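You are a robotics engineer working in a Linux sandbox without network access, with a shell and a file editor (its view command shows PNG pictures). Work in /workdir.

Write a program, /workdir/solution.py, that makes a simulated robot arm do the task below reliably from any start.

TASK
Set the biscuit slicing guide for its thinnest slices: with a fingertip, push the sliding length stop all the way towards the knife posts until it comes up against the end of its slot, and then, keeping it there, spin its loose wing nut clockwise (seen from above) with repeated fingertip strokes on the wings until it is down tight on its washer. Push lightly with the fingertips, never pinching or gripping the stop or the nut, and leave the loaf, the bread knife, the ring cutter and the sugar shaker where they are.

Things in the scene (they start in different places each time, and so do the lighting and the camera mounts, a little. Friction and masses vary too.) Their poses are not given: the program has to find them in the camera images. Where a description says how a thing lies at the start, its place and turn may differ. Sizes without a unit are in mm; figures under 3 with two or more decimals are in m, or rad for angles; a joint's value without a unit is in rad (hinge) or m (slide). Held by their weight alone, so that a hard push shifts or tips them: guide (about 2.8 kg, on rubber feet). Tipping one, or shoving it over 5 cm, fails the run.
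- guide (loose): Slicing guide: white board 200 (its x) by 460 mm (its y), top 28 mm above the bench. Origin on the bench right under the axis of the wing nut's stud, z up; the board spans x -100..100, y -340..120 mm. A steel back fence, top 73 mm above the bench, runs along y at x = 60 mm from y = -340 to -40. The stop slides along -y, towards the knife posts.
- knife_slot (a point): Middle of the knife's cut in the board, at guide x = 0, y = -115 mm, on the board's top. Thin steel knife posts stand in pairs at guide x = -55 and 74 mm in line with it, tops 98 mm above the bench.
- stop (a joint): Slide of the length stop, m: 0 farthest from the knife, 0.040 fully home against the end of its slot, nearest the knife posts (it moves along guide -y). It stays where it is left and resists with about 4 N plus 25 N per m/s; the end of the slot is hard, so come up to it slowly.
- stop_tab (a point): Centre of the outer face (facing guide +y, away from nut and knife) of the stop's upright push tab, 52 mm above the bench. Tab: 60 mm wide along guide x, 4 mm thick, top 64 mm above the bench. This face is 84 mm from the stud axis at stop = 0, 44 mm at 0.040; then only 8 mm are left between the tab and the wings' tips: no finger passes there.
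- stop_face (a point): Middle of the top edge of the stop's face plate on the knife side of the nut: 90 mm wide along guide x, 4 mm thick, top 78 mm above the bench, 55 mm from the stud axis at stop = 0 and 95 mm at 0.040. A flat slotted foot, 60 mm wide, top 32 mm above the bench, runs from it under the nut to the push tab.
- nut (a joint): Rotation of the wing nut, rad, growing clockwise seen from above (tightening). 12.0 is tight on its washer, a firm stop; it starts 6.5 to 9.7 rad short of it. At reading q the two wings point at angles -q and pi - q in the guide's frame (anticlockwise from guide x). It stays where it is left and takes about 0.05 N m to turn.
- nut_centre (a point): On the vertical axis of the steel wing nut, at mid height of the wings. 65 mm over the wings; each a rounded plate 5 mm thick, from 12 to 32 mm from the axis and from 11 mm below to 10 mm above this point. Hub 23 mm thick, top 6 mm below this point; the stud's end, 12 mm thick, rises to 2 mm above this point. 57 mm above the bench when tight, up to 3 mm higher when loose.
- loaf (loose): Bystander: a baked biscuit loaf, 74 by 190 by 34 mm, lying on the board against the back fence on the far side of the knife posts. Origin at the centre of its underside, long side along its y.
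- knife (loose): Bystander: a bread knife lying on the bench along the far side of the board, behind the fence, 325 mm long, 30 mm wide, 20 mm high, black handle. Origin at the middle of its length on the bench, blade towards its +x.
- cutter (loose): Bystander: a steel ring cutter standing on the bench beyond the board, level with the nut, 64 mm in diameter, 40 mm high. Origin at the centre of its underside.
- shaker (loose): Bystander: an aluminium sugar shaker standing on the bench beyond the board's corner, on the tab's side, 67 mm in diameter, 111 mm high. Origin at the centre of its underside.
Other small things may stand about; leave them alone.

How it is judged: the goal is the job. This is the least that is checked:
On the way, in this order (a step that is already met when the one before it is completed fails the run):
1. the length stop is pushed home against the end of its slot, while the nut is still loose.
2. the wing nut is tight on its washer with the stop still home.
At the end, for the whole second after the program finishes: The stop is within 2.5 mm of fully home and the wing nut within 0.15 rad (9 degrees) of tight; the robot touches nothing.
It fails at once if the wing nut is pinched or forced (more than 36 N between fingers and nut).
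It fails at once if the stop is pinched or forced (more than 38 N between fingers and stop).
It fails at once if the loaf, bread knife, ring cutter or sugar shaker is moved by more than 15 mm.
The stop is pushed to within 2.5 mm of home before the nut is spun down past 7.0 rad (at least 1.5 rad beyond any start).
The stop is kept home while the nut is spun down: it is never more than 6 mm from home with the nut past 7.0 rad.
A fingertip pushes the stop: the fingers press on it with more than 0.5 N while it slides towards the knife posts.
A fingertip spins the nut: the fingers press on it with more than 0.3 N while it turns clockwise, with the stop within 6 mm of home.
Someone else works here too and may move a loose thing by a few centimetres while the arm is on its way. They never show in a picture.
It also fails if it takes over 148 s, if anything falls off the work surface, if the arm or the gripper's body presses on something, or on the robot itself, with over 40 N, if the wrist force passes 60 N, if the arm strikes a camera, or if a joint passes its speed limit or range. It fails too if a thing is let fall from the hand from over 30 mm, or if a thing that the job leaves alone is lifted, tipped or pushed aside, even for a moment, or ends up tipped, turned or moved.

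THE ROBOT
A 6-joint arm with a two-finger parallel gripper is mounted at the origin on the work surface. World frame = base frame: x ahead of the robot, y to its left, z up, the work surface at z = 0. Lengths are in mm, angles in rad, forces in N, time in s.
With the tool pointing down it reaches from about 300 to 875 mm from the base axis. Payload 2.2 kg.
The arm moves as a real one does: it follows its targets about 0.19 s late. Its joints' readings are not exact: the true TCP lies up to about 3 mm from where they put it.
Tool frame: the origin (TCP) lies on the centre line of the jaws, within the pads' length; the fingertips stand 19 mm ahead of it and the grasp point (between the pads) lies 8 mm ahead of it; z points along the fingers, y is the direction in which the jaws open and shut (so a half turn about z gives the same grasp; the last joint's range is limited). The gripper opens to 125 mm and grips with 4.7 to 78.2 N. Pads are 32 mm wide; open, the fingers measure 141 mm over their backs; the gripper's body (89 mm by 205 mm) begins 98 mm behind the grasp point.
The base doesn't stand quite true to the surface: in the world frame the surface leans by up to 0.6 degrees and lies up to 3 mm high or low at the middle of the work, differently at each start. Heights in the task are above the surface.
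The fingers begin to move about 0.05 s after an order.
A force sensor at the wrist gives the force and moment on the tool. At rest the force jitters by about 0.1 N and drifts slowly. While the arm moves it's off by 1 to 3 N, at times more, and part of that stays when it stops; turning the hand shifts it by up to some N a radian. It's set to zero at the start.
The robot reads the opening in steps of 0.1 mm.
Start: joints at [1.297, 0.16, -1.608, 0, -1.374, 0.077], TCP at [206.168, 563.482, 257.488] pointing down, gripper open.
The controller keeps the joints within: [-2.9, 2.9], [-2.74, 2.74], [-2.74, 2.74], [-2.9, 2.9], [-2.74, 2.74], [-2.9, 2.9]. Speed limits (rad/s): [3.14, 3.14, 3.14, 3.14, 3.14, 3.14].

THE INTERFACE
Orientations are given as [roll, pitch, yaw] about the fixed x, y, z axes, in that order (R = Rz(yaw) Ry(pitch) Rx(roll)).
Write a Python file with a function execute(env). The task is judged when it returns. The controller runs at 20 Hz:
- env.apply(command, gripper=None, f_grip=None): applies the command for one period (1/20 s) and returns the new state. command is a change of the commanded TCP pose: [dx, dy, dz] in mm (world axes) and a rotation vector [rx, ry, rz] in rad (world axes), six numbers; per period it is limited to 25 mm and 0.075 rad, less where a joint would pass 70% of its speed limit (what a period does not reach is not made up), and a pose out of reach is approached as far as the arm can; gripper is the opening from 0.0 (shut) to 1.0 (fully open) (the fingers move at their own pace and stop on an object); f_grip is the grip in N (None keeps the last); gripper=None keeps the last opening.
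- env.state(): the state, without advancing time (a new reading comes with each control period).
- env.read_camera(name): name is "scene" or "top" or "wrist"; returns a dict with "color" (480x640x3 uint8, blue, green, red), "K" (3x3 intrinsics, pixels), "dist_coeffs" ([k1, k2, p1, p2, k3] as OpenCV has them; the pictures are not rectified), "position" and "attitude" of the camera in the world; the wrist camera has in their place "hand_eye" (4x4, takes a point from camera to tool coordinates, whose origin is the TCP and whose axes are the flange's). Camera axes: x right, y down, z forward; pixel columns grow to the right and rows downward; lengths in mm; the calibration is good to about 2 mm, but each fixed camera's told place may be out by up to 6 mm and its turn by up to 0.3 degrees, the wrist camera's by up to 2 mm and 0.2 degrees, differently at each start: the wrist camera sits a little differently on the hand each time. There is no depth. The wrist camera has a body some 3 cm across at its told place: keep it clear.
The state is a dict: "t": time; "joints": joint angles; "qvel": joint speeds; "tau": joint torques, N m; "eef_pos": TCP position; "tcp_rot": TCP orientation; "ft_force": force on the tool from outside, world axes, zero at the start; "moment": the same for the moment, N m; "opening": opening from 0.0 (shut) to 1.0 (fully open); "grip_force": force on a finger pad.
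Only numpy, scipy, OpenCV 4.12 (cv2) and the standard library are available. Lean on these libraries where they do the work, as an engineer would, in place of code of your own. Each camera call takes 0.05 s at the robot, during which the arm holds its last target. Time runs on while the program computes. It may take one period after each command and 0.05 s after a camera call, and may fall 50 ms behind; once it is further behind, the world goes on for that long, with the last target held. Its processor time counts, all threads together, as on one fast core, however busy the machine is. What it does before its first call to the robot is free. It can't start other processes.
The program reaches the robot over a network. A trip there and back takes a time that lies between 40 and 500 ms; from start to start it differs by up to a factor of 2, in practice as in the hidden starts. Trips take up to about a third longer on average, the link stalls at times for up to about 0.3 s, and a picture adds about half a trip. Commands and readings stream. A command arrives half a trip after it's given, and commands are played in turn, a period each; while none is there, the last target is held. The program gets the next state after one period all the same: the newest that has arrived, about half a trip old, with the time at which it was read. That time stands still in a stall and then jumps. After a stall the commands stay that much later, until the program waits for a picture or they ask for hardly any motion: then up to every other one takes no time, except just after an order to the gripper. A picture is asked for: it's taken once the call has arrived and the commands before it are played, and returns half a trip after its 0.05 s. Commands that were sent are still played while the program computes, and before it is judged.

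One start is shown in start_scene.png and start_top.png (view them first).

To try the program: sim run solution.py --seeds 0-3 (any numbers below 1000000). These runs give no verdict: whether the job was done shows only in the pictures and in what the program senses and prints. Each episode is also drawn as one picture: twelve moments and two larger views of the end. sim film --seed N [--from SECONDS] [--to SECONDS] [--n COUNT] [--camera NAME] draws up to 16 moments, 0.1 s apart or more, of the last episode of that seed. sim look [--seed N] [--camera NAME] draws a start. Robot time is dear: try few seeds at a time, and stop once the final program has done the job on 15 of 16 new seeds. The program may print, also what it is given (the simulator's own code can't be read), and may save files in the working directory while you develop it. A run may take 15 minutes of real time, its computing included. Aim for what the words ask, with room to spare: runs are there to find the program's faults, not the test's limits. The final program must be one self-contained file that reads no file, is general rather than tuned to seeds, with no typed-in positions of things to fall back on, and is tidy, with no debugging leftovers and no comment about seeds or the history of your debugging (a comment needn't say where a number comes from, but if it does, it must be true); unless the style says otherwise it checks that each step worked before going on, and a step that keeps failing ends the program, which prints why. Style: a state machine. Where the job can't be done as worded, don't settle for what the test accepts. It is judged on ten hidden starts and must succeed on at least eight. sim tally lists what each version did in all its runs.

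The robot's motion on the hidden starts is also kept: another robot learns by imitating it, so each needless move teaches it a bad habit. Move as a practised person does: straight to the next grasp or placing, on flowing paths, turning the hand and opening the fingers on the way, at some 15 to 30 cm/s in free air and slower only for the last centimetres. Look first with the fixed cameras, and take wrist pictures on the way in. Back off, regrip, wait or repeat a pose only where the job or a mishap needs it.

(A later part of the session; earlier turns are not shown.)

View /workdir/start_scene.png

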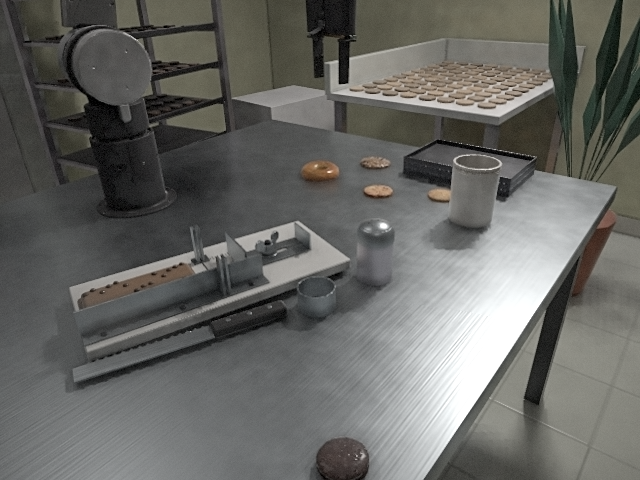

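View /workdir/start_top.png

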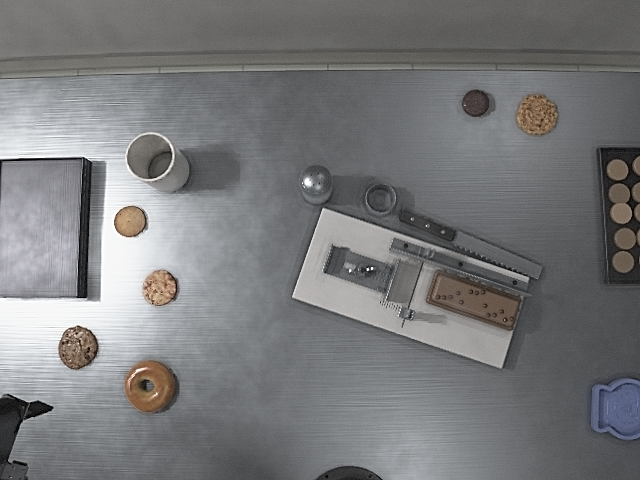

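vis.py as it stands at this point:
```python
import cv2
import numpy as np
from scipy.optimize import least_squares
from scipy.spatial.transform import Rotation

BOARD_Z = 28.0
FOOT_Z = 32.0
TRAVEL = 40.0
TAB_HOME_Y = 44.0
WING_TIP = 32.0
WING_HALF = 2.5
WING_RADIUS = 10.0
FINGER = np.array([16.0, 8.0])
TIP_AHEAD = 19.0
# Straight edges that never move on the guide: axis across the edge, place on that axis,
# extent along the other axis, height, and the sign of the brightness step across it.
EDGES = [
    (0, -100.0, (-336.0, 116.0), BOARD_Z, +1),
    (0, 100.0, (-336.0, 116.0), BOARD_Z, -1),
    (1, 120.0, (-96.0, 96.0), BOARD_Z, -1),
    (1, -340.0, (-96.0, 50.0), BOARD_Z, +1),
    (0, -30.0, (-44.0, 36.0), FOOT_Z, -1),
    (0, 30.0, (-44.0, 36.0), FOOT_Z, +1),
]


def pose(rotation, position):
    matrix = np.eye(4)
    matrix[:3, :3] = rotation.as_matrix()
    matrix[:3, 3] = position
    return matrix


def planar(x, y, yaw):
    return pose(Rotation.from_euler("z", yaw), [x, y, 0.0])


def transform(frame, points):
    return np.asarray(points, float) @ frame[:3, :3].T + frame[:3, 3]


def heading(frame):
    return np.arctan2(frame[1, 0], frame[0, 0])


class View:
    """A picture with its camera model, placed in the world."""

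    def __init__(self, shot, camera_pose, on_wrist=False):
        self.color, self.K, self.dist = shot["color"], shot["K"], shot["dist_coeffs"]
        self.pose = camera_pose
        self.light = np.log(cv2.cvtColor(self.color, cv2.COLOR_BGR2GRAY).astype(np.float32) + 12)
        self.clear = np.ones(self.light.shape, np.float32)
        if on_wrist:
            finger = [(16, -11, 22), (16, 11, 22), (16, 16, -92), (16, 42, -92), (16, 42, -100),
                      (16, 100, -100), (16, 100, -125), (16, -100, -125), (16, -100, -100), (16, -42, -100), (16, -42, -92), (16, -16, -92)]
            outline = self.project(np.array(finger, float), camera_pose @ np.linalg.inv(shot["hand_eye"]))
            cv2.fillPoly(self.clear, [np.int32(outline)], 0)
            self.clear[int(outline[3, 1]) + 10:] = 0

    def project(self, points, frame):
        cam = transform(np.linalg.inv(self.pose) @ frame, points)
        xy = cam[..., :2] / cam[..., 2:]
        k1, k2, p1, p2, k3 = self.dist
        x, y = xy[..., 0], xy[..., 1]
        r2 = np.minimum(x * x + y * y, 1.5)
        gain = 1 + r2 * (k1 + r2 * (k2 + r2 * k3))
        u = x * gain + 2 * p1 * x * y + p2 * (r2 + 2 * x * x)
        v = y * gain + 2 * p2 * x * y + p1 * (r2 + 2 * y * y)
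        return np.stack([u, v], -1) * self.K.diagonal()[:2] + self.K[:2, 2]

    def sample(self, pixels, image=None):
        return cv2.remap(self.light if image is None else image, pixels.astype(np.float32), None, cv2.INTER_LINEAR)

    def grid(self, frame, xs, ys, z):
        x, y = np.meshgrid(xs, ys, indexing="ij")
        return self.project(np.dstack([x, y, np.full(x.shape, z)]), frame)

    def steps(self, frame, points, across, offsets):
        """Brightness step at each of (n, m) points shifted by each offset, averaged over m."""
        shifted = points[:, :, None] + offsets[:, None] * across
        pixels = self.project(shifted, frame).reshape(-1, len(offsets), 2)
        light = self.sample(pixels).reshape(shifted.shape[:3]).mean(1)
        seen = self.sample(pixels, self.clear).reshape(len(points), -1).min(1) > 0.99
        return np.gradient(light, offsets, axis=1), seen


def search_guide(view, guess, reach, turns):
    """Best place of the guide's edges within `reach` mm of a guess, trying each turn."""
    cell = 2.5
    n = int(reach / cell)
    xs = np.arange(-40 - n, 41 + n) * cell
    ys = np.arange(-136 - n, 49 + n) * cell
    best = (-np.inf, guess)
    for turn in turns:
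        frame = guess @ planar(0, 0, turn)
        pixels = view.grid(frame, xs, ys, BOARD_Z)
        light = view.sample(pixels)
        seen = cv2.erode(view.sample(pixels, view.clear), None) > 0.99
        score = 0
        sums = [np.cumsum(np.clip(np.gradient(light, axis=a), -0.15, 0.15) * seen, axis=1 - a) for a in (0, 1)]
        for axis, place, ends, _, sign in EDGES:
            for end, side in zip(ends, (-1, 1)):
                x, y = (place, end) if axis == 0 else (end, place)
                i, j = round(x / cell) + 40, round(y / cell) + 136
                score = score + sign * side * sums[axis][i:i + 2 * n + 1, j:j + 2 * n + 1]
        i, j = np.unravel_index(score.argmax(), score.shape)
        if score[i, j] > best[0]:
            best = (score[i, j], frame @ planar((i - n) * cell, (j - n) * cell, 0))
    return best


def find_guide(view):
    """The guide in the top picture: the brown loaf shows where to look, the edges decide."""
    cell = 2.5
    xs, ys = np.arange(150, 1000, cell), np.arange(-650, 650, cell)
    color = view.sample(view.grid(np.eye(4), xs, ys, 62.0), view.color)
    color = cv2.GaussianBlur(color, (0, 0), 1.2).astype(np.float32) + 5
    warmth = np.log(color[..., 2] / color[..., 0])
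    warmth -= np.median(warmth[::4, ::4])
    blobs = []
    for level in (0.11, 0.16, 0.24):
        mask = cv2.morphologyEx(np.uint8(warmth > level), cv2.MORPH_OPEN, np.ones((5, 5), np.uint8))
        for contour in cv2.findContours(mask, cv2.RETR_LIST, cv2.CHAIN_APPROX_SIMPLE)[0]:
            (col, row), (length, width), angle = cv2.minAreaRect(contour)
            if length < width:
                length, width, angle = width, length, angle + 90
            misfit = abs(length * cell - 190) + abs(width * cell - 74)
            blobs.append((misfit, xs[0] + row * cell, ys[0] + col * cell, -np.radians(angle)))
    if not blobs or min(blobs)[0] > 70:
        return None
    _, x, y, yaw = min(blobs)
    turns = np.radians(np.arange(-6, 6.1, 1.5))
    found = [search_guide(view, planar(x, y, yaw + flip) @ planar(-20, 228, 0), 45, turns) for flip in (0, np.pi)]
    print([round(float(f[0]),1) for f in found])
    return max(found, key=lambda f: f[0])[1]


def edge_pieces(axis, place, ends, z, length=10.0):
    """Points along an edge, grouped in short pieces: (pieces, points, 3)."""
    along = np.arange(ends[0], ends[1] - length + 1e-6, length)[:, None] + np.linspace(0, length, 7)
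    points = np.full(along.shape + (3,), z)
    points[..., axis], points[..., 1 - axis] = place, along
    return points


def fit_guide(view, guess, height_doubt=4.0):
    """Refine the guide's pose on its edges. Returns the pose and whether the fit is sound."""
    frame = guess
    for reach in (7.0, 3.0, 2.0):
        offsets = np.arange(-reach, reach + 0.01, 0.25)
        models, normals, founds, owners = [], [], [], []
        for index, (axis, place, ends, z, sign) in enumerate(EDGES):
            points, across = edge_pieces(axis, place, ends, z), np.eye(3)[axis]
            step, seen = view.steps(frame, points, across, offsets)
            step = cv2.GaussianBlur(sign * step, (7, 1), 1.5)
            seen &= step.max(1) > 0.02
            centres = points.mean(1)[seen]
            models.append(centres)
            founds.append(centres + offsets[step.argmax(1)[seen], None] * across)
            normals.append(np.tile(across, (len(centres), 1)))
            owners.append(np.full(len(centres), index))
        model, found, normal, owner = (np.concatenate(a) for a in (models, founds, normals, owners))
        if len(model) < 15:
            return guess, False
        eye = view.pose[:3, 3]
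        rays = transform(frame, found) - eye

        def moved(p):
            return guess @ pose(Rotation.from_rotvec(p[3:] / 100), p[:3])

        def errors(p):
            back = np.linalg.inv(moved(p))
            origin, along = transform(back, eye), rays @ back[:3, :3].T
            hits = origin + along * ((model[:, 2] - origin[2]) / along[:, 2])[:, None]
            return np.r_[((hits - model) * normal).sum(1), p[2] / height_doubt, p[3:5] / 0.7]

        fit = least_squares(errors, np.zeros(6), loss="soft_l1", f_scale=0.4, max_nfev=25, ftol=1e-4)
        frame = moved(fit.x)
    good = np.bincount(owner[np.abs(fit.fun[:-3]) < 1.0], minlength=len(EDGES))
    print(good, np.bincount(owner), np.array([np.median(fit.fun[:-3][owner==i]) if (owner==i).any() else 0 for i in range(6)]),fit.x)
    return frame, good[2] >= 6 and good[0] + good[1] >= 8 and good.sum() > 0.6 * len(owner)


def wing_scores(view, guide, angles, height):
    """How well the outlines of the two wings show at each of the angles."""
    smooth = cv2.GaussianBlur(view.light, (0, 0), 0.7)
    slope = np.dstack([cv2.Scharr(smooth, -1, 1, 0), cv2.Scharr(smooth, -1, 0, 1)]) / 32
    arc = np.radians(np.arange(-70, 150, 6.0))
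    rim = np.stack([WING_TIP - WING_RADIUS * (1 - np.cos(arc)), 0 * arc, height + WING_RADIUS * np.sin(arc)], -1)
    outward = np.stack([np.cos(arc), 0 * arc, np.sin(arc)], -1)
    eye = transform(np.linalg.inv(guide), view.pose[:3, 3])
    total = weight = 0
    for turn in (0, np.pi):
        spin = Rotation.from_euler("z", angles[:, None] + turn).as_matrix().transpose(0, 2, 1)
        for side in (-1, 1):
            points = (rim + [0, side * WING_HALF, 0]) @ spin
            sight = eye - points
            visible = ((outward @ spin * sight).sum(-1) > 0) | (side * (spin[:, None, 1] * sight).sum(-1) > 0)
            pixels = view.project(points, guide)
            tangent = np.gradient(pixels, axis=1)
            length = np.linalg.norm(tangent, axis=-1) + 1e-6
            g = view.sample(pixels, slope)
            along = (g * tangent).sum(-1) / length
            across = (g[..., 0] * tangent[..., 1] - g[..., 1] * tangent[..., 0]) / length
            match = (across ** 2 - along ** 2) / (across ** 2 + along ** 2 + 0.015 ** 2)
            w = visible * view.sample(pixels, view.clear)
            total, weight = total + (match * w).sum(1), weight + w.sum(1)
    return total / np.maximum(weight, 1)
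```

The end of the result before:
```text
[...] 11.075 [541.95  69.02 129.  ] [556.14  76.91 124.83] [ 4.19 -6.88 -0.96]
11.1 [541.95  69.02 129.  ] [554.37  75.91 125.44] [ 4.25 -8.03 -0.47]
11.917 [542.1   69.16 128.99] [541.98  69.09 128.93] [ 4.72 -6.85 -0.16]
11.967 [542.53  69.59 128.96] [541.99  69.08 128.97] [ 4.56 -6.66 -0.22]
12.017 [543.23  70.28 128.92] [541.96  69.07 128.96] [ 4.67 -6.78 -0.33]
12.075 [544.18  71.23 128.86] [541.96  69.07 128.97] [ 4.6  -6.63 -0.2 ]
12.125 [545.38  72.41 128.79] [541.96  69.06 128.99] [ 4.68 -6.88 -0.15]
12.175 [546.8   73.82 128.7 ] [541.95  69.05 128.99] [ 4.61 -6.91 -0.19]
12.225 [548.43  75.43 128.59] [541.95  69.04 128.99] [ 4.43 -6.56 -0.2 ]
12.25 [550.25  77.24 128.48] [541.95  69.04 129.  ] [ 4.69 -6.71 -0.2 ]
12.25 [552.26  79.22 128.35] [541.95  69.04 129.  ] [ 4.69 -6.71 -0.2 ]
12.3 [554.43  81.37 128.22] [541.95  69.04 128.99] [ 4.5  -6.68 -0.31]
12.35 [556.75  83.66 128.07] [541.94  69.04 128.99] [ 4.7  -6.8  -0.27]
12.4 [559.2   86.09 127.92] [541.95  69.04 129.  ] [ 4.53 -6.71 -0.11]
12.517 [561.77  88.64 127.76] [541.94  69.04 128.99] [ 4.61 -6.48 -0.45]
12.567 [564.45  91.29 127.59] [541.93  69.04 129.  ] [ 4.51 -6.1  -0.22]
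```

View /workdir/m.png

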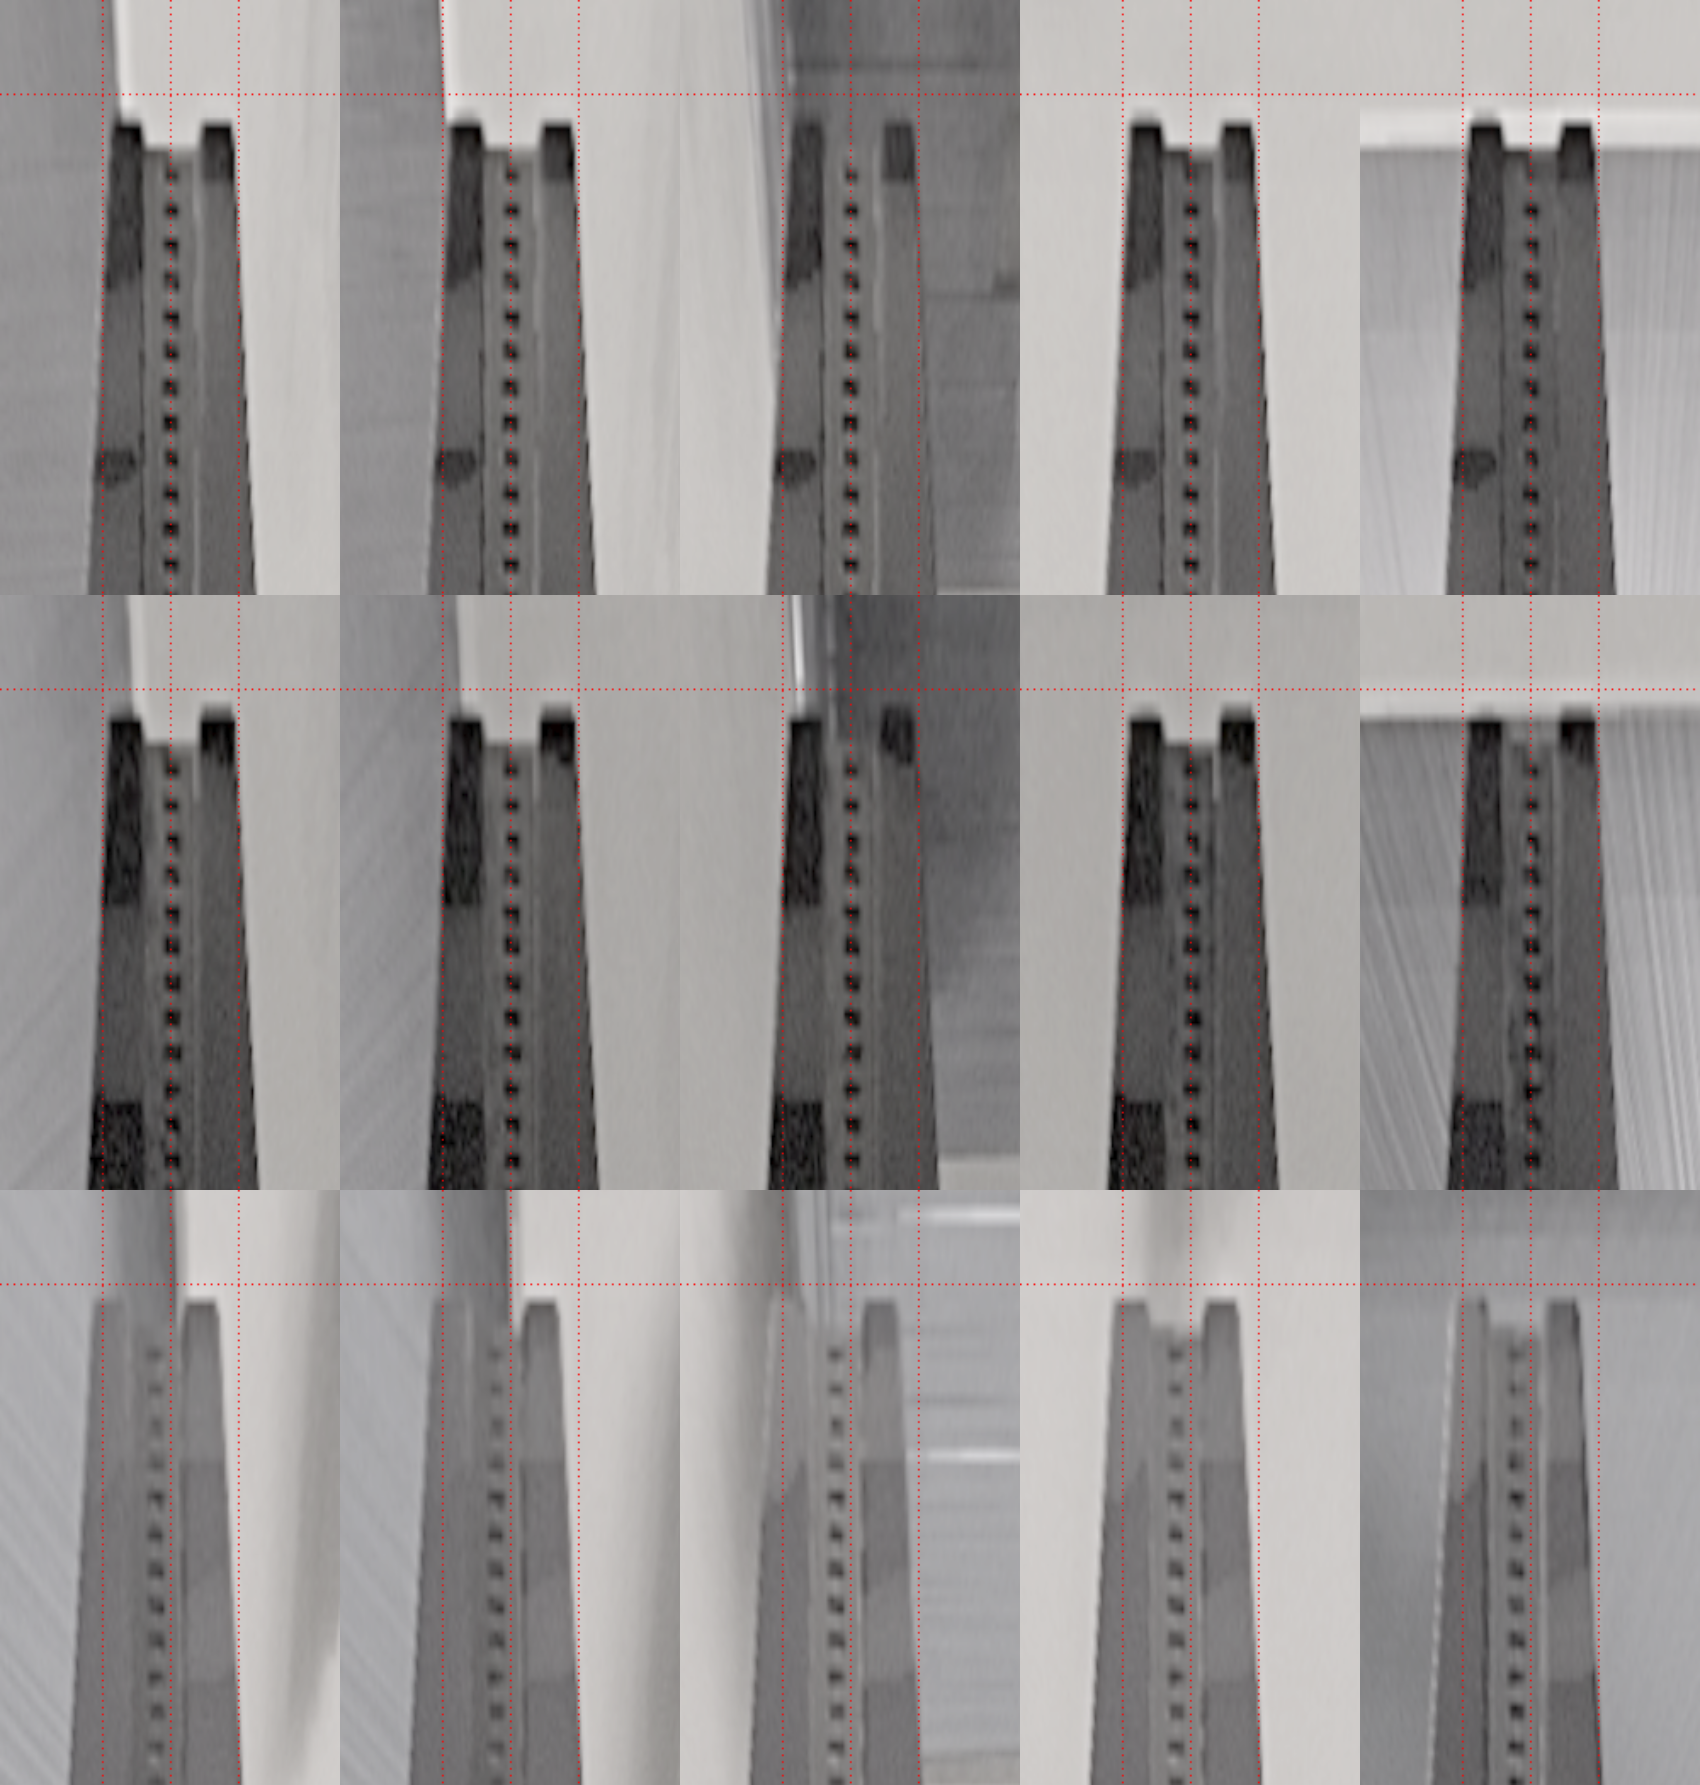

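```bash
cd /workdir; cat > solution.py <<'E'
"""Push the slicing guide's stop home, then spin its wing nut tight with fingertip strokes.

The fingers stay shut and act as one fingertip, its long side along the guide's x.
Lengths are in mm, angles in rad, forces in N. Paths are those of the fingertip, in the guide's frame.
"""
from collections import Counter

import cv2
import numpy as np
from scipy.optimize import least_squares
from scipy.spatial.transform import Rotation

# The robot.
PERIOD = 0.05
START_TCP = [206.168, 563.482, 257.488]
START_ATTITUDE = [np.pi, 0.0, 1.22]
TIP_AHEAD = 19.0
FINGER = np.array([14.5, 7.8])      # half length and half thickness of the shut fingers near their tip
ACCELERATION = 600.0
TURN_RATE = 1.0

# The guide.
BOARD_Z = 28.0
FOOT_Z = 32.0
TAB_TOP = 64.0
FACE_TOP = 78.0
TAB_HOME_Y = 44.0
FACE_HOME_Y = -95.0
TRAVEL = 40.0
WING_Z = 57.0
WING_TIP = 32.0
WING_HALF = 2.5
WING_RADIUS = 10.0
TIGHT = 12.0
LEAST_TO_TURN = 6.5
# Fixed straight edges: the axis across the edge, the place on that axis, the extent along the
# other axis, the height, and the sign of the brightness step (0 for a thin dark line).
# The board's rounded rim makes it look a little smaller than it is.
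RIM = 0.6
NEAR_EDGE = (0, -100 + RIM, (-336, 116), BOARD_Z, +1)
FAR_EDGE = (0, 100 - RIM, (-336, 116), BOARD_Z, -1)
TAB_END = (1, 120 - RIM, (-96, 96), BOARD_Z, -1)
LOAF_END = (1, -340 + RIM, (-96, 50), BOARD_Z, +1)
KNIFE_CUT = (1, -115, (-40, 50), BOARD_Z, 0)
FOOT_SIDES = [(0, -30, (-44, 36), FOOT_Z, -1), (0, 30, (-44, 36), FOOT_Z, +1)]

# The plan.
LOOKOUT = np.array([0.0, 100.0, 105.0])
PARTING = np.array([-40.0, 5.0, 110.0])
PUSH_Z = 50.0
STROKE_Z = 55.0
CLEAR_Z = 82.0
AXIS_CLEARANCE = 17.0               # from the stud's axis to the side of the fingertip
LANDING_GAP = 6.0                   # from a wing to the fingertip as it comes down
FIRST_WING = np.radians(10)         # strokes keep to the knife's side of the nut, away from the tab
STROKE_END = np.radians(-195)
TIGHT_WING = 3 * np.pi - TIGHT
FREE_SPEED, HOP_SPEED, DOWN_SPEED, STROKE_SPEED, PUSH_SPEED, CREEP_SPEED = 280.0, 160.0, 90.0, 75.0, 45.0, 3.0
CREEP_ZONE = 3.0
HARD_STOP_FORCE = 5.0
BUMP_FORCE = 18.0
TRIES = 3


class Failure(Exception):
    """The job cannot go on."""


# ---------------------------------------------------------------- geometry

def pose(rotation, position):
    matrix = np.eye(4)
    matrix[:3, :3] = rotation.as_matrix()
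    matrix[:3, 3] = position
    return matrix


def planar(x, y, yaw):
    return pose(Rotation.from_euler("z", yaw), [x, y, 0.0])


def transform(frame, points):
    return np.asarray(points, float) @ frame[:3, :3].T + frame[:3, 3]


def heading(frame):
    return np.arctan2(frame[1, 0], frame[0, 0])


def half_turn_difference(a, b):
    return (a - b + np.pi / 2) % np.pi - np.pi / 2


# ---------------------------------------------------------------- vision

class View:
    """A picture with its camera model, placed in the world."""

    def __init__(self, shot, camera_pose):
        self.color, self.K, self.dist = shot["color"], shot["K"], shot["dist_coeffs"]
        self.pose = camera_pose
        self.light = np.log(cv2.cvtColor(self.color, cv2.COLOR_BGR2GRAY).astype(np.float32) + 12)
        self.clear = np.ones(self.light.shape, np.float32)

    def project(self, points, frame):
        cam = transform(np.linalg.inv(self.pose) @ frame, points)
        x, y = cam[..., 0] / cam[..., 2], cam[..., 1] / cam[..., 2]
        k1, k2, p1, p2, k3 = self.dist
        r2 = np.minimum(x * x + y * y, 1.5)     # keeps far points from folding back into the picture
        gain = 1 + r2 * (k1 + r2 * (k2 + r2 * k3))
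        u = x * gain + 2 * p1 * x * y + p2 * (r2 + 2 * x * x)
        v = y * gain + 2 * p2 * x * y + p1 * (r2 + 2 * y * y)
        return np.stack([u, v], -1) * self.K.diagonal()[:2] + self.K[:2, 2]

    def sample(self, pixels, image=None):
        image = self.light if image is None else image
        return cv2.remap(image, pixels.astype(np.float32), None, cv2.INTER_LINEAR)

    def grid(self, frame, xs, ys, z):
        x, y = np.meshgrid(xs, ys, indexing="ij")
        return self.project(np.dstack([x, y, np.full(x.shape, z)]), frame)

    def profiles(self, frame, pieces, across, offsets):
        """Mean brightness of each piece of line at each offset across it, and whether it is in sight."""
        points = pieces[:, :, None] + offsets[:, None] * across
        pixels = self.project(points, frame).reshape(-1, len(offsets), 2)
        light = self.sample(pixels).reshape(points.shape[:3]).mean(1)
        return light, self.sample(pixels, self.clear).reshape(len(pieces), -1).min(1) > 0.99

    def hide_hand(self, tool):
        half = np.array([(16, 11, 22), (16, 16, -92), (16, 42, -92), (16, 42, -100), (16, 100, -100)], float)
        outline = self.project(np.vstack([half, half[::-1] * [1, -1, 1]]), tool)
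        cv2.fillPoly(self.clear, [np.int32(outline)], 0)
        self.clear[int(outline[3, 1]):] = 0


def mount_error(view, tool):
    """Shift of the wrist camera, in tool axes, that puts the shut fingers where the picture has them."""
    def side_of_fingers(ys, zs):
        y, z = np.meshgrid(ys, zs)
        return view.sample(view.project(np.dstack([np.full(y.shape, 14.0), y, z]), tool))

    ys = np.arange(-6, 6.01, 0.1)
    seam = side_of_fingers(ys, np.arange(-25, 10, 0.5)).mean(0)
    darkness = (seam[:-30] + seam[30:]) / 2 - seam[15:-15]
    y = ys[15 + darkness.argmax()]
    zs = np.arange(9, 29, 0.2)
    ends = side_of_fingers(y + np.array([-6.5, -5.5, -4.5, 4.5, 5.5, 6.5]), zs).mean(1)
    rise = ends[8:] - ends[:-8]
    eye = transform(np.linalg.inv(tool), view.pose[:3, 3])
    x = (zs[4 + rise.argmax()] - TIP_AHEAD) * (eye[0] - 14.0) / (TIP_AHEAD - eye[2])
    return -np.array([x if rise.max() > 0.15 else 0.0, y if darkness.max() > 0.05 else 0.0, 0.0])


def search_guide(view, guess, reach, turns):
    """Score and pose of the best match of the guide's outline within `reach` of a guess."""
    cell = 2.5
    n = int(reach / cell)
    first = np.array([-100, -340])
    xs = first[0] + np.arange(-n, 81 + n) * cell
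    ys = first[1] + np.arange(-n, 185 + n) * cell
    best = (-np.inf, guess)
    for turn in turns:
        frame = guess @ planar(0, 0, turn)
        pixels = view.grid(frame, xs, ys, BOARD_Z)
        light = view.sample(pixels)
        seen = cv2.erode(view.sample(pixels, view.clear), None) > 0.99
        sums = [np.cumsum(np.clip(np.gradient(light, axis=a), -0.15, 0.15) * seen, axis=1 - a) for a in (0, 1)]
        score = 0
        for axis, place, ends, _, sign in [NEAR_EDGE, FAR_EDGE, TAB_END, LOAF_END] + FOOT_SIDES:
            for end, side in zip(ends, (-1, 1)):
                i, j = np.rint((np.roll([place, end], axis) - first) / cell).astype(int)
                score = score + sign * side * sums[axis][i:i + 2 * n + 1, j:j + 2 * n + 1]
        i, j = np.unravel_index(score.argmax(), score.shape)
        if score[i, j] > best[0]:
            best = (score[i, j], frame @ planar((i - n) * cell, (j - n) * cell, 0))
    return best


def find_guide(view):
    """The guide in the top picture, or None: the brown loaf shows where to look, the outline decides."""
    cell = 2.5
    xs, ys = np.arange(150, 1000, cell), np.arange(-650, 650, cell)
    color = view.sample(view.grid(np.eye(4), xs, ys, BOARD_Z + 34), view.color)
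    color = cv2.GaussianBlur(color, (0, 0), 1.2).astype(np.float32) + 5
    warmth = np.log(color[..., 2] / color[..., 0])
    warmth -= np.median(warmth[::4, ::4])
    blobs = []
    for level in (0.11, 0.16, 0.24):
        mask = cv2.morphologyEx(np.uint8(warmth > level), cv2.MORPH_OPEN, np.ones((5, 5), np.uint8))
        for contour in cv2.findContours(mask, cv2.RETR_LIST, cv2.CHAIN_APPROX_SIMPLE)[0]:
            (col, row), (length, width), angle = cv2.minAreaRect(contour)
            if length < width:
                length, width, angle = width, length, angle + 90
            misfit = abs(length * cell - 190) + abs(width * cell - 74)
            blobs.append((misfit, xs[0] + row * cell, ys[0] + col * cell, -np.radians(angle)))
    if not blobs or min(blobs)[0] > 70:
        return None
    _, x, y, yaw = min(blobs)
    loaf_to_guide = planar(-20, 228, 0)
    turns = np.radians(np.arange(-6, 6.1, 1.5))
    matches = [search_guide(view, planar(x, y, yaw + flip) @ loaf_to_guide, 45, turns) for flip in (0, np.pi)]
    return max(matches, key=lambda match: match[0])[1]


def line_pieces(axis, place, ends, z, length=10.0):
    """Points along a line, grouped in short pieces: (pieces, points, 3)."""
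    along = np.arange(ends[0], ends[1] - length + 1e-6, length)[:, None] + np.linspace(0, length, 7)
    points = np.full(along.shape + (3,), float(z))
    points[..., axis], points[..., 1 - axis] = place, along
    return points


def find_edge(view, frame, edge, reach):
    """Points of an edge that are in sight, and the points near them where the picture shows it."""
    axis, place, ends, z, sign = edge
    pieces, across = line_pieces(axis, place, ends, z), np.eye(3)[axis]
    offsets = np.arange(-reach - 2, reach + 2.01, 0.25)
    light, seen = view.profiles(frame, pieces, across, offsets)
    light = cv2.GaussianBlur(light, (7, 1), 1.5)
    if sign:
        response = sign * (light[:, 10:-6] - light[:, 6:-10])
    else:
        response = np.minimum(light[:, :-16], light[:, 16:]) - light[:, 8:-8]
    seen &= response.max(1) > 0.025
    model = pieces.mean(1)[seen]
    return model, model + offsets[8 + response.argmax(1)[seen], None] * across


def fit_guide(view, guess, height_doubt):
    """The guide's pose refined on its edges in a wrist picture, or None if they do not fit."""
    edges = [NEAR_EDGE, FAR_EDGE, TAB_END, KNIFE_CUT]
    eye = view.pose[:3, 3]

    def moved(p):
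        return guess @ pose(Rotation.from_rotvec(p[3:] / 100), p[:3])

    def errors(p):
        back = np.linalg.inv(moved(p))
        origin, along = transform(back, eye), rays @ back[:3, :3].T
        hits = origin + along * ((BOARD_Z - origin[2]) / along[:, 2:])
        doubts = np.r_[p[2] / height_doubt, p[3:5] / 0.7]
        misses = (hits - model)[np.arange(len(model)), axes]
        return np.r_[misses / (1 + (misses / 0.4) ** 2) ** 0.25, doubts]

    frame = guess
    for reach in (7.0, 3.0, 2.0):
        models, founds = zip(*(find_edge(view, frame, edge, reach) for edge in edges))
        owner = np.repeat(np.arange(len(edges)), [len(m) for m in models])
        if len(owner) < 15:
            return None
        model, axes = np.vstack(models), np.array([edge[0] for edge in edges])[owner]
        rays = transform(frame, np.vstack(founds)) - eye
        fit = least_squares(errors, np.zeros(6), max_nfev=25, ftol=1e-4)
        frame = moved(fit.x)
    near, far, end, cut = np.bincount(owner[np.abs(fit.fun[:-3]) < 0.6], minlength=len(edges))
    sound = near + far >= 10 and end + cut >= 6 and near + far + end + cut > 0.6 * len(owner)
    return frame if sound else None


def stop_gap(view, guide):
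    """How far the stop is from home, from the outlines of its tab and face plate against the board."""
    gaps = np.arange(-8, TRAVEL + 8, 0.25)
    eye_y = transform(np.linalg.inv(guide), view.pose[:3, 3])[1]
    tab_z = BOARD_Z if eye_y > TAB_HOME_Y + TRAVEL else TAB_TOP
    outlines = [(TAB_HOME_Y, (-28, 28), tab_z, +1), (FACE_HOME_Y, (-42, 42), FACE_TOP, 0)]
    score = 0
    for y, ends, z, sign in outlines:
        light, _ = view.profiles(guide, line_pieces(1, y, ends, z, 7.0), np.eye(3)[1], gaps)
        step = np.clip(light[:, 6:] - light[:, :-6], -0.5, 0.5)
        score = score + (sign * step if sign else np.abs(step)).mean(0)
    return gaps[3 + score.argmax()]


WING_ANGLES = np.radians(np.arange(0, 180, 1.0))


def wing_scores(view, guide):
    """How well the outlines of the two wings show at each of WING_ANGLES (up to 1)."""
    smooth = cv2.GaussianBlur(view.light, (0, 0), 0.7)
    slope = np.dstack([cv2.Scharr(smooth, -1, 1, 0), cv2.Scharr(smooth, -1, 0, 1)]) / 32
    arc = np.radians(np.arange(-70, 150, 6.0))
    outward = np.stack([np.cos(arc), 0 * arc, np.sin(arc)], -1)
    eye = transform(np.linalg.inv(guide), view.pose[:3, 3])
    spins = Rotation.from_euler("z", np.r_[WING_ANGLES, WING_ANGLES + np.pi][:, None]).as_matrix().transpose(0, 2, 1)
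    scores = []
    for height in WING_Z + np.array([-1.0, 0.5, 2.0, 3.5]):
        total = weight = 0
        for side in (-1, 1):
            points = (WING_RADIUS * outward + [WING_TIP - WING_RADIUS, side * WING_HALF, height]) @ spins
            sight = eye - points
            facing = ((outward @ spins * sight).sum(-1) > 0) | (side * (spins[:, None, 1] * sight).sum(-1) > 0)
            pixels = view.project(points, guide)
            tangent = np.gradient(pixels, axis=1)
            tangent /= np.linalg.norm(tangent, axis=-1, keepdims=True) + 1e-6
            gradient = view.sample(pixels, slope)
            power = (gradient ** 2).sum(-1)
            match = (power - 2 * (gradient * tangent).sum(-1) ** 2) / (power + 0.015 ** 2)
            seen = facing * view.sample(pixels, view.clear)
            total = total + (match * seen).sum(1).reshape(2, -1).sum(0)
            weight = weight + seen.sum(1).reshape(2, -1).sum(0)
        scores.append(total / np.maximum(weight, 1))
    return np.max(scores, axis=0)


def wing_angle(scores):
    """The wings' angle in [0, pi), or None if no angle stands out."""
    angle = WING_ANGLES[scores.argmax()]
    rival = scores[np.abs(half_turn_difference(WING_ANGLES, angle)) > np.radians(15)].max()
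    return angle if scores.max() > max(0.25, rival + 0.08) else None


# ---------------------------------------------------------------- paths

class Orbit:
    """The fingertip's clockwise track round the knife's side of the stud, at a constant clearance."""

    def __init__(self):
        turns = np.radians(np.arange(89.5, -240, -1.0))
        directions = np.c_[np.cos(turns), np.sin(turns)]
        track = np.sign(directions) * FINGER + AXIS_CLEARANCE * directions
        track = resample(track, 0.25)
        self.points = np.c_[track, np.full(len(track), STROKE_Z)]
        corners = FINGER * np.array([(1, 1), (-1, 1), (-1, -1), (1, -1), (1, 1)])
        outline = (track[:, None] + resample(corners, 0.5)) @ [1, 1j]
        centre = track @ [1, 1j]
        self.radii = np.abs(outline)
        self.bearings = np.unwrap(np.angle(centre))[:, None] + np.angle(outline / centre[:, None])

    def index(self, wing, gap=0.0):
        """Where on the track the fingertip is `gap` behind a wing that points at the angle `wing`."""
        touched = self.bearings - np.arcsin((WING_HALF + gap) / self.radii)
        pushed_to = np.where(self.radii < WING_TIP + gap, touched, np.inf).min(1)
        return int(np.argmax(pushed_to <= wing))


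def resample(points, spacing):
    distance = np.r_[0, np.cumsum(np.linalg.norm(np.diff(points, axis=0), axis=1))]
    places = np.linspace(0, distance[-1], max(2, int(distance[-1] / spacing) + 1))
    return np.stack([np.interp(places, distance, column) for column in points.T], -1)


def blended(waypoints):
    """Dense (x, y, z, speed) points through (position, speed on the way there, corner size) waypoints."""
    u = np.linspace(0, 1, 12)[:, None]
    places = [np.asarray(w[0], float) for w in waypoints]
    rows = [np.r_[places[0], waypoints[1][1]]]
    for i in range(1, len(places)):
        _, speed, corner = waypoints[i]
        last = i == len(places) - 1
        if last or not corner:
            rows += [np.r_[places[i], speed], np.r_[places[i], waypoints[i if last else i + 1][1]]]
            continue
        legs = [places[k] - places[i] for k in (i - 1, i + 1)]
        before, after = (leg * min(0.5, corner / (np.linalg.norm(leg) + 1e-9)) for leg in legs)
        curve = places[i] + (1 - u) ** 2 * before + u ** 2 * after
        rows += list(np.c_[curve, speed + u * (waypoints[i + 1][1] - speed)])
    return np.array(rows)


def timed(path, end_speed=0.0, least_time=0.0):
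    """Positions, one per period, along (x, y, z, speed) points, within the acceleration limit."""
    distance = np.r_[0, np.cumsum(np.linalg.norm(np.diff(path[:, :3], axis=0), axis=1) + 1e-6)]
    s, ds = np.linspace(0, distance[-1], max(5, int(distance[-1] / 0.5)), retstep=True)
    dense = np.stack([np.interp(s, distance, column) for column in path.T], -1)
    bend = np.linalg.norm(np.gradient(np.gradient(dense[:, :3], ds, axis=0), ds, axis=0), axis=1)
    square = np.minimum(dense[:, 3] ** 2, 2 * ACCELERATION / (bend + 1e-9))
    square[0], square[-1] = 0.0, end_speed ** 2
    ramp = 2 * ACCELERATION * s
    square = np.minimum.accumulate(square - ramp) + ramp
    square = np.minimum.accumulate((square + ramp)[::-1])[::-1] - ramp
    speed = np.sqrt(np.maximum(square, 0))
    time = np.r_[0, np.cumsum(2 * ds / (speed[1:] + speed[:-1]))]
    ticks = np.linspace(0, time[-1], int(np.ceil(max(time[-1], least_time) / PERIOD)) + 1)[1:]
    return np.stack([np.interp(ticks, time, column) for column in dense[:, :3].T], -1)


# ---------------------------------------------------------------- the arm

def tool_pose(state):
    return pose(Rotation.from_euler("xyz", state["tcp_rot"]), state["eef_pos"])


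class Arm:
    """Streams fingertip targets in world coordinates, with the fingers shut."""

    def __init__(self, env):
        self.env = env
        self.state = env.state()
        self.attitude = Rotation.from_euler("xyz", START_ATTITUDE)
        self.target = START_TCP + self.attitude.apply([0, 0, TIP_AHEAD])
        self.zero = np.zeros(3)
        self.trace = []

    @property
    def tip(self):
        return transform(tool_pose(self.state), [0, 0, TIP_AHEAD])

    @property
    def force(self):
        return self.state["ft_force"] - self.zero

    def step(self, target, attitude=None):
        attitude = self.attitude if attitude is None else attitude
        ahead = [0, 0, TIP_AHEAD]
        shift = target - attitude.apply(ahead) - self.target + self.attitude.apply(ahead)
        turn = (attitude * self.attitude.inv()).as_rotvec()
        self.state = self.env.apply(np.r_[shift, turn], gripper=0.0, f_grip=20.0)
        self.target, self.attitude = target, attitude
        self.trace.append(np.r_[self.tip, self.force])

    def follow(self, path, yaw=None, end_speed=0.0, guarded=True):
        """Run along a path, turning to `yaw` on the way. False if cut short by a bump."""
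        first = self.attitude
        last = first if yaw is None else Rotation.from_euler("xyz", [np.pi, 0, yaw])
        turn = (last * first.inv()).as_rotvec()
        targets = timed(path, end_speed, np.linalg.norm(turn) / TURN_RATE * 1.5)
        for i, target in enumerate(targets, 1):
            u = i / len(targets)
            self.step(target, Rotation.from_rotvec(turn * u * u * (3 - 2 * u)) * first)
            if guarded and np.linalg.norm(self.force) > BUMP_FORCE:
                return False
        return True

    def settle(self):
        """Hold until the arm has come to its target; a lasting offset is a step it could not make."""
        for tick in range(50):
            self.step(self.target)
            if tick >= 5 and np.linalg.norm(self.tip - self.target) < 2.5:
                return
        self.target = self.tip

    def creep(self, direction, reach, threshold):
        """Advance slowly until something resists. Returns the fingertip's place then, or None."""
        start = self.target
        for tick in range(1, int((reach / CREEP_SPEED + 3) / PERIOD)):
            self.step(start + direction * min(reach, tick * PERIOD * CREEP_SPEED))
            if -self.force @ direction > threshold:
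                return self.tip
            if (self.tip - start) @ direction > reach - 0.3:
                break
        return None


# ---------------------------------------------------------------- the job

class Job:
    """The state machine: each state is a method that returns the next one, or None at the end."""

    def __init__(self, env):
        self.orbit = Orbit()
        self.env = env
        self.arm = Arm(env)
        self.guide = None       # the guide's pose in the world
        self.mount = None       # correction to the wrist camera's place
        self.gap = None         # the stop's distance from home
        self.scores = None      # evidence for the wings' angle since the nut last turned
        self.to_turn = None     # the least that is left to turn the nut
        self.wing = None        # angle of the wing to be stroked next
        self.setbacks = Counter()

    def run(self):
        state = self.locate
        while state is not None:
            state = state()

    def again(self, state, why):
        self.setbacks[why] += 1
        if self.setbacks[why] >= TRIES:
            raise Failure(why)
        print(f"{why}: trying again")
        return state

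    def here(self):
        return transform(np.linalg.inv(self.guide), self.arm.target)

    def move(self, waypoints, track=None, **options):
        """Go from here through waypoints, and then along a track at stroking speed."""
        path = blended([(self.here(), 0, 0)] + waypoints)
        if track is not None:
            path = np.vstack([path, np.c_[track, np.full(len(track), STROKE_SPEED)]])
        path[:, :3] = transform(self.guide, path[:, :3])
        return self.arm.follow(path, heading(self.guide), **options)

    def look(self):
        self.arm.settle()
        shot = self.env.read_camera("wrist")
        self.arm.state = self.env.state()
        tool = tool_pose(self.arm.state)
        view = View(shot, tool @ shot["hand_eye"])
        if self.mount is None:
            self.mount = mount_error(view, tool)
        view.pose[:3, 3] += tool[:3, :3] @ self.mount
        view.hide_hand(tool)
        return view

    # States.

    def locate(self):
        shot = self.env.read_camera("top")
        self.guide = find_guide(View(shot, pose(Rotation.from_euler("xyz", shot["attitude"]), shot["position"])))
        if self.guide is None:
            return self.again(self.locate, "the top camera does not show the guide")
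        return self.approach

    def approach(self):
        start = self.here()
        over = LOOKOUT + 0.15 * (start - LOOKOUT)
        over[2] = max(LOOKOUT[2], start[2] - 25)
        self.move([(over, FREE_SPEED, 200), (LOOKOUT, FREE_SPEED, 0)], guarded=False)
        return self.sight

    def sight(self):
        view = self.look()
        self.arm.zero = self.arm.state["ft_force"]
        _, rough = search_guide(view, self.guide, 70, np.radians(np.arange(-15, 15.1, 2.5)))
        guide = fit_guide(view, rough, height_doubt=4.0)
        if guide is None:
            raise Failure("no fit")
        self.guide = guide
        self.gap = stop_gap(view, guide)
        self.scores = wing_scores(view, guide)
        print("sight", guide[:3, 3], self.mount, self.gap, wing_angle(self.scores))
        return self.push

    def push(self):
        home = TAB_HOME_Y + FINGER[1]
        behind = home + TRAVEL + 8
        self.move([([0, behind, TAB_TOP + 15], HOP_SPEED, 10), ([0, behind, PUSH_Z], DOWN_SPEED, 8),
                   ([0, home + CREEP_ZONE, PUSH_Z], PUSH_SPEED, 0)], end_speed=CREEP_SPEED)
        met = self.arm.creep(-self.guide[:3, 1], 2 * CREEP_ZONE + 2, 4 + HARD_STOP_FORCE)
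        print("push", met is not None and transform(np.linalg.inv(self.guide), met), self.here())
        self.move([([0, home + 3, PUSH_Z], PUSH_SPEED, 0)], guarded=False)
        return self.check_stop

    def check_stop(self):
        view = self.look()
        self.arm.zero = self.arm.state["ft_force"]
        guide = fit_guide(view, self.guide, height_doubt=0.1)
        scores = wing_scores(view, guide)
        angle = wing_angle(self.scores / 2 + scores / 2)
        print("check", guide[:3, 3], stop_gap(view, guide), wing_angle(scores), angle)
        self.wing = FIRST_WING - (FIRST_WING - angle) % np.pi
        least = LEAST_TO_TURN - 0.2
        self.to_turn = least + (angle - TIGHT_WING - least) % np.pi
        return self.stroke

    def stroke(self):
        start = self.orbit.index(self.wing, LANDING_GAP)
        last = self.to_turn < self.wing - STROKE_END
        end = self.orbit.index(TIGHT_WING, CREEP_ZONE) if last else self.orbit.index(STROKE_END)
        track = self.orbit.points[start:end + 1]
        here = self.here()
        away = [0, 3, 0] if here[1] > TAB_HOME_Y else [0, -3, 0]
        self.move([(np.r_[(here + away)[:2], CLEAR_Z], HOP_SPEED, 10), (np.r_[track[0, :2], CLEAR_Z], HOP_SPEED, 10),
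                   (track[0], DOWN_SPEED, 4), (track[16], STROKE_SPEED, 0)], track[17:],
                  end_speed=CREEP_SPEED if last else 0.0)
        if last:
            return self.tighten
        self.to_turn -= self.wing - STROKE_END
        self.wing = STROKE_END + np.pi
        return self.stroke

    def tighten(self):
        direction = np.array([np.sin(TIGHT_WING), -np.cos(TIGHT_WING), 0])
        start = self.here()
        met = self.arm.creep(self.guide[:3, :3] @ direction, 2 * CREEP_ZONE + 2, 2 + HARD_STOP_FORCE)
        print("tight", met is not None and (transform(np.linalg.inv(self.guide), met) - start) @ direction,
              (self.here() - start) @ direction)
        free = start - 2 * direction
        self.move([(free, PUSH_SPEED, 2), (np.r_[free[:2], CLEAR_Z], HOP_SPEED, 12), (PARTING, HOP_SPEED, 0)],
                  guarded=False)
        return self.verify

    def verify(self):
        view = self.look()
        guide = fit_guide(view, self.guide, height_doubt=4.0)
        print("end", guide[:3, 3], stop_gap(view, guide), wing_angle(wing_scores(view, guide)), TIGHT_WING + np.pi)


def execute(env):
    try:
        Job(env).run()
    except Failure as why:
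        print(f"Giving up: {why}")
E
cat > wrap.py <<'E'

import pickle as _pk
np.set_printoptions(precision=2,suppress=True)
class _Env:
    def __init__(s,e): s.e=e;s.log=[];s.shots=[];s.job=None
    def state(s): return s.e.state()
    def apply(s,c,**k):
        st=s.e.apply(c,**k);s.log.append((np.array(c),st));return st
    def read_camera(s,n):
        c=s.e.read_camera(n);s.shots.append(dict(c,name=n,state=s.e.state(),k=len(s.log)));return c
_execute=execute
_init=Job.__init__
def _i(self,env): env.job=self;_init(self,env)
Job.__init__=_i
def execute(env):
    e=_Env(env)
    try: _execute(e)
    finally:
        p=e.shots[0]['position'];name='/workdir/d/r_%d_%d.pkl'%(abs(p[0]*100),abs(p[1]*100));print(name)
        _pk.dump((e.job.guide,e.job.mount,e.shots,e.log),open(name,'wb'))
E
cat > tv.py <<'E'
from solution import *
import pickle,glob,time
np.set_printoptions(precision=2,suppress=True,linewidth=200)
for f in sorted(glob.glob('d/p2_*')):
    G,sh,log=pickle.load(open(f,'rb'));c=sh[0]
    G=find_guide(View(c,pose(Rotation.from_euler('xyz',c['attitude']),c['position'])));print('top',G[:3,3],heading(G))
    for c in sh[2:6]:
        t=time.time();T=tool_pose(c['state'])
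        v=View(c,T@c['hand_eye']);m=mount_error(v,T);v.hide_hand(T)
        sc,g=search_guide(v,G,70,np.radians(np.arange(-15,15.1,2.5)))
        g=fit_guide(v,g,4)
        res=[np.median((b-a)[:,e[0]]) for e in (NEAR_EDGE,FAR_EDGE,TAB_END,KNIFE_CUT,*FOOT_SIDES) for a,b in [find_edge(v,g,e,2)]]
        print(m,g[:3,3],g[2,:2]*100,np.array(res),stop_gap(v,g),np.degrees(wing_angle(wing_scores(v,g))),round(time.time()-t,2))
o=Orbit()
for a in range(10,-200,-15):
    i,j=o.index(np.radians(a)),o.index(np.radians(a),6);print(a,i,o.points[i],j,o.points[j])
print(o.points[o.index(TIGHT_WING)],o.points[o.index(TIGHT_WING,3)])
E
python3 tv.py 2>&1 | grep -v -i warn
```

```text
  return _methods._mean(a, axis=axis, dtype=dtype,
  ret = ret.dtype.type(ret / rcount)
top [543.36 -22.4    0.  ] -0.04647813232838938
[ 0.13 -0.4  -0.  ] [536.72 -24.34  -1.24] [ 0.59 -0.12] [ 0.25  0.    0.25 -0.25 -1.25  0.5 ] 27.5 95.0 0.07
[ 0.13 -0.4  -0.  ] [536.34 -24.24  -1.83] [0.24 0.2 ] [ 0.    0.    0.   -0.75 -1.25  0.25] 19.25 94.0 0.07
[ 0.13 -0.2  -0.  ] [535.86 -24.69  -1.68] [0.34 0.25] [ 0.75  0.    0.   -0.25 -0.75  0.5 ] 10.75 94.0 0.06
[ 0.13 -0.1  -0.  ] [535.6  -24.67  -1.95] [0.23 0.62] [ 0.   -0.25  0.25 -0.25 -0.75  0.  ] 27.5 95.0 0.07
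top [579.15  52.15   0.  ] -0.4248321509108613
[ 0.07 -0.4  -0.  ] [574.49  48.89   3.28] [0.22 0.15] [ 0.    0.    0.25  0.   -0.5   1.25] 24.75 61.0 0.07
[ 0.07 -0.4  -0.  ] [574.13  48.89   2.54] [-0.06  0.3 ] [ 0.    0.12  0.     nan -0.75  0.62] 24.75 61.0 0.07
[ 0.07  0.1  -0.  ] [573.71  48.47   2.85] [0.14 0.14] [ 0.    0.    0.   -0.25 -0.75  0.75] 13.5 59.99999999999999 0.07
[ 0.07 -0.4  -0.  ] [573.05  49.03   2.77] [0.15 0.59] [ 0.   0.   0.   0.  -0.5  2. ] 22.75 61.0 0.08
top [615.14 228.37   0.  ] 0.5880026660299573
[-0.4  1.6 -0. ] [620.75 219.17   0.03] [0.11 0.1 ] [ 0.    0.    0.    0.   -1.75 -1.5 ] 13.75 151.0 0.06
[-0.4  1.5 -0. ] [620.39 219.31  -0.3 ] [0.01 0.18] [ 0.    0.    0.     nan -1.38 -1.38] 24.0 151.0 0.06
[-0.4  1.6 -0. ] [620.54 218.74  -0.23] [0.05 0.1 ] [ 0.    0.    0.    0.   -1.25 -1.5 ] 30.75 151.0 0.06
[-0.4  1.6 -0. ] [619.74 218.32  -0.66] [-0.15  0.47] [ 0.    0.    0.    0.   -1.5  -0.88] 34.5 151.0 0.06
10 74 [29.63 15.55 55.  ] 35 [23.   22.52 55.  ]
-5 103 [31.48  8.59 55.  ] 77 [29.96 14.87 55.  ]
-20 121 [31.5   4.09 55.  ] 95 [31.27 10.58 55.  ]
-35 142 [31.5  -1.16 55.  ] 113 [31.5   6.09 55.  ]
-50 172 [31.48 -8.66 55.  ] 135 [31.5   0.59 55.  ]
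-65 208 [ 28.72 -17.12  55.  ] 172 [31.48 -8.66 55.  ]
-80 243 [ 22.28 -22.91  55.  ] 215 [ 27.68 -18.53  55.  ]
-95 272 [ 15.33 -24.78  55.  ] 246 [ 21.61 -23.24  55.  ]
-110 290 [ 10.83 -24.8   55.  ] 264 [ 17.32 -24.56  55.  ]
-125 311 [  5.58 -24.8   55.  ] 282 [ 12.83 -24.8   55.  ]
-140 342 [ -2.18 -24.8   55.  ] 304 [  7.33 -24.8   55.  ]
-155 419 [-21.24 -23.4   55.  ] 342 [ -2.18 -24.8   55.  ]
-170 466 [-29.65 -15.52  55.  ] 427 [-23.03 -22.5   55.  ]
-185 494 [-31.47  -8.81  55.  ] 469 [-29.97 -14.84  55.  ]
[ -7.68 -24.8   55.  ] [ -2.18 -24.8   55.  ]
```

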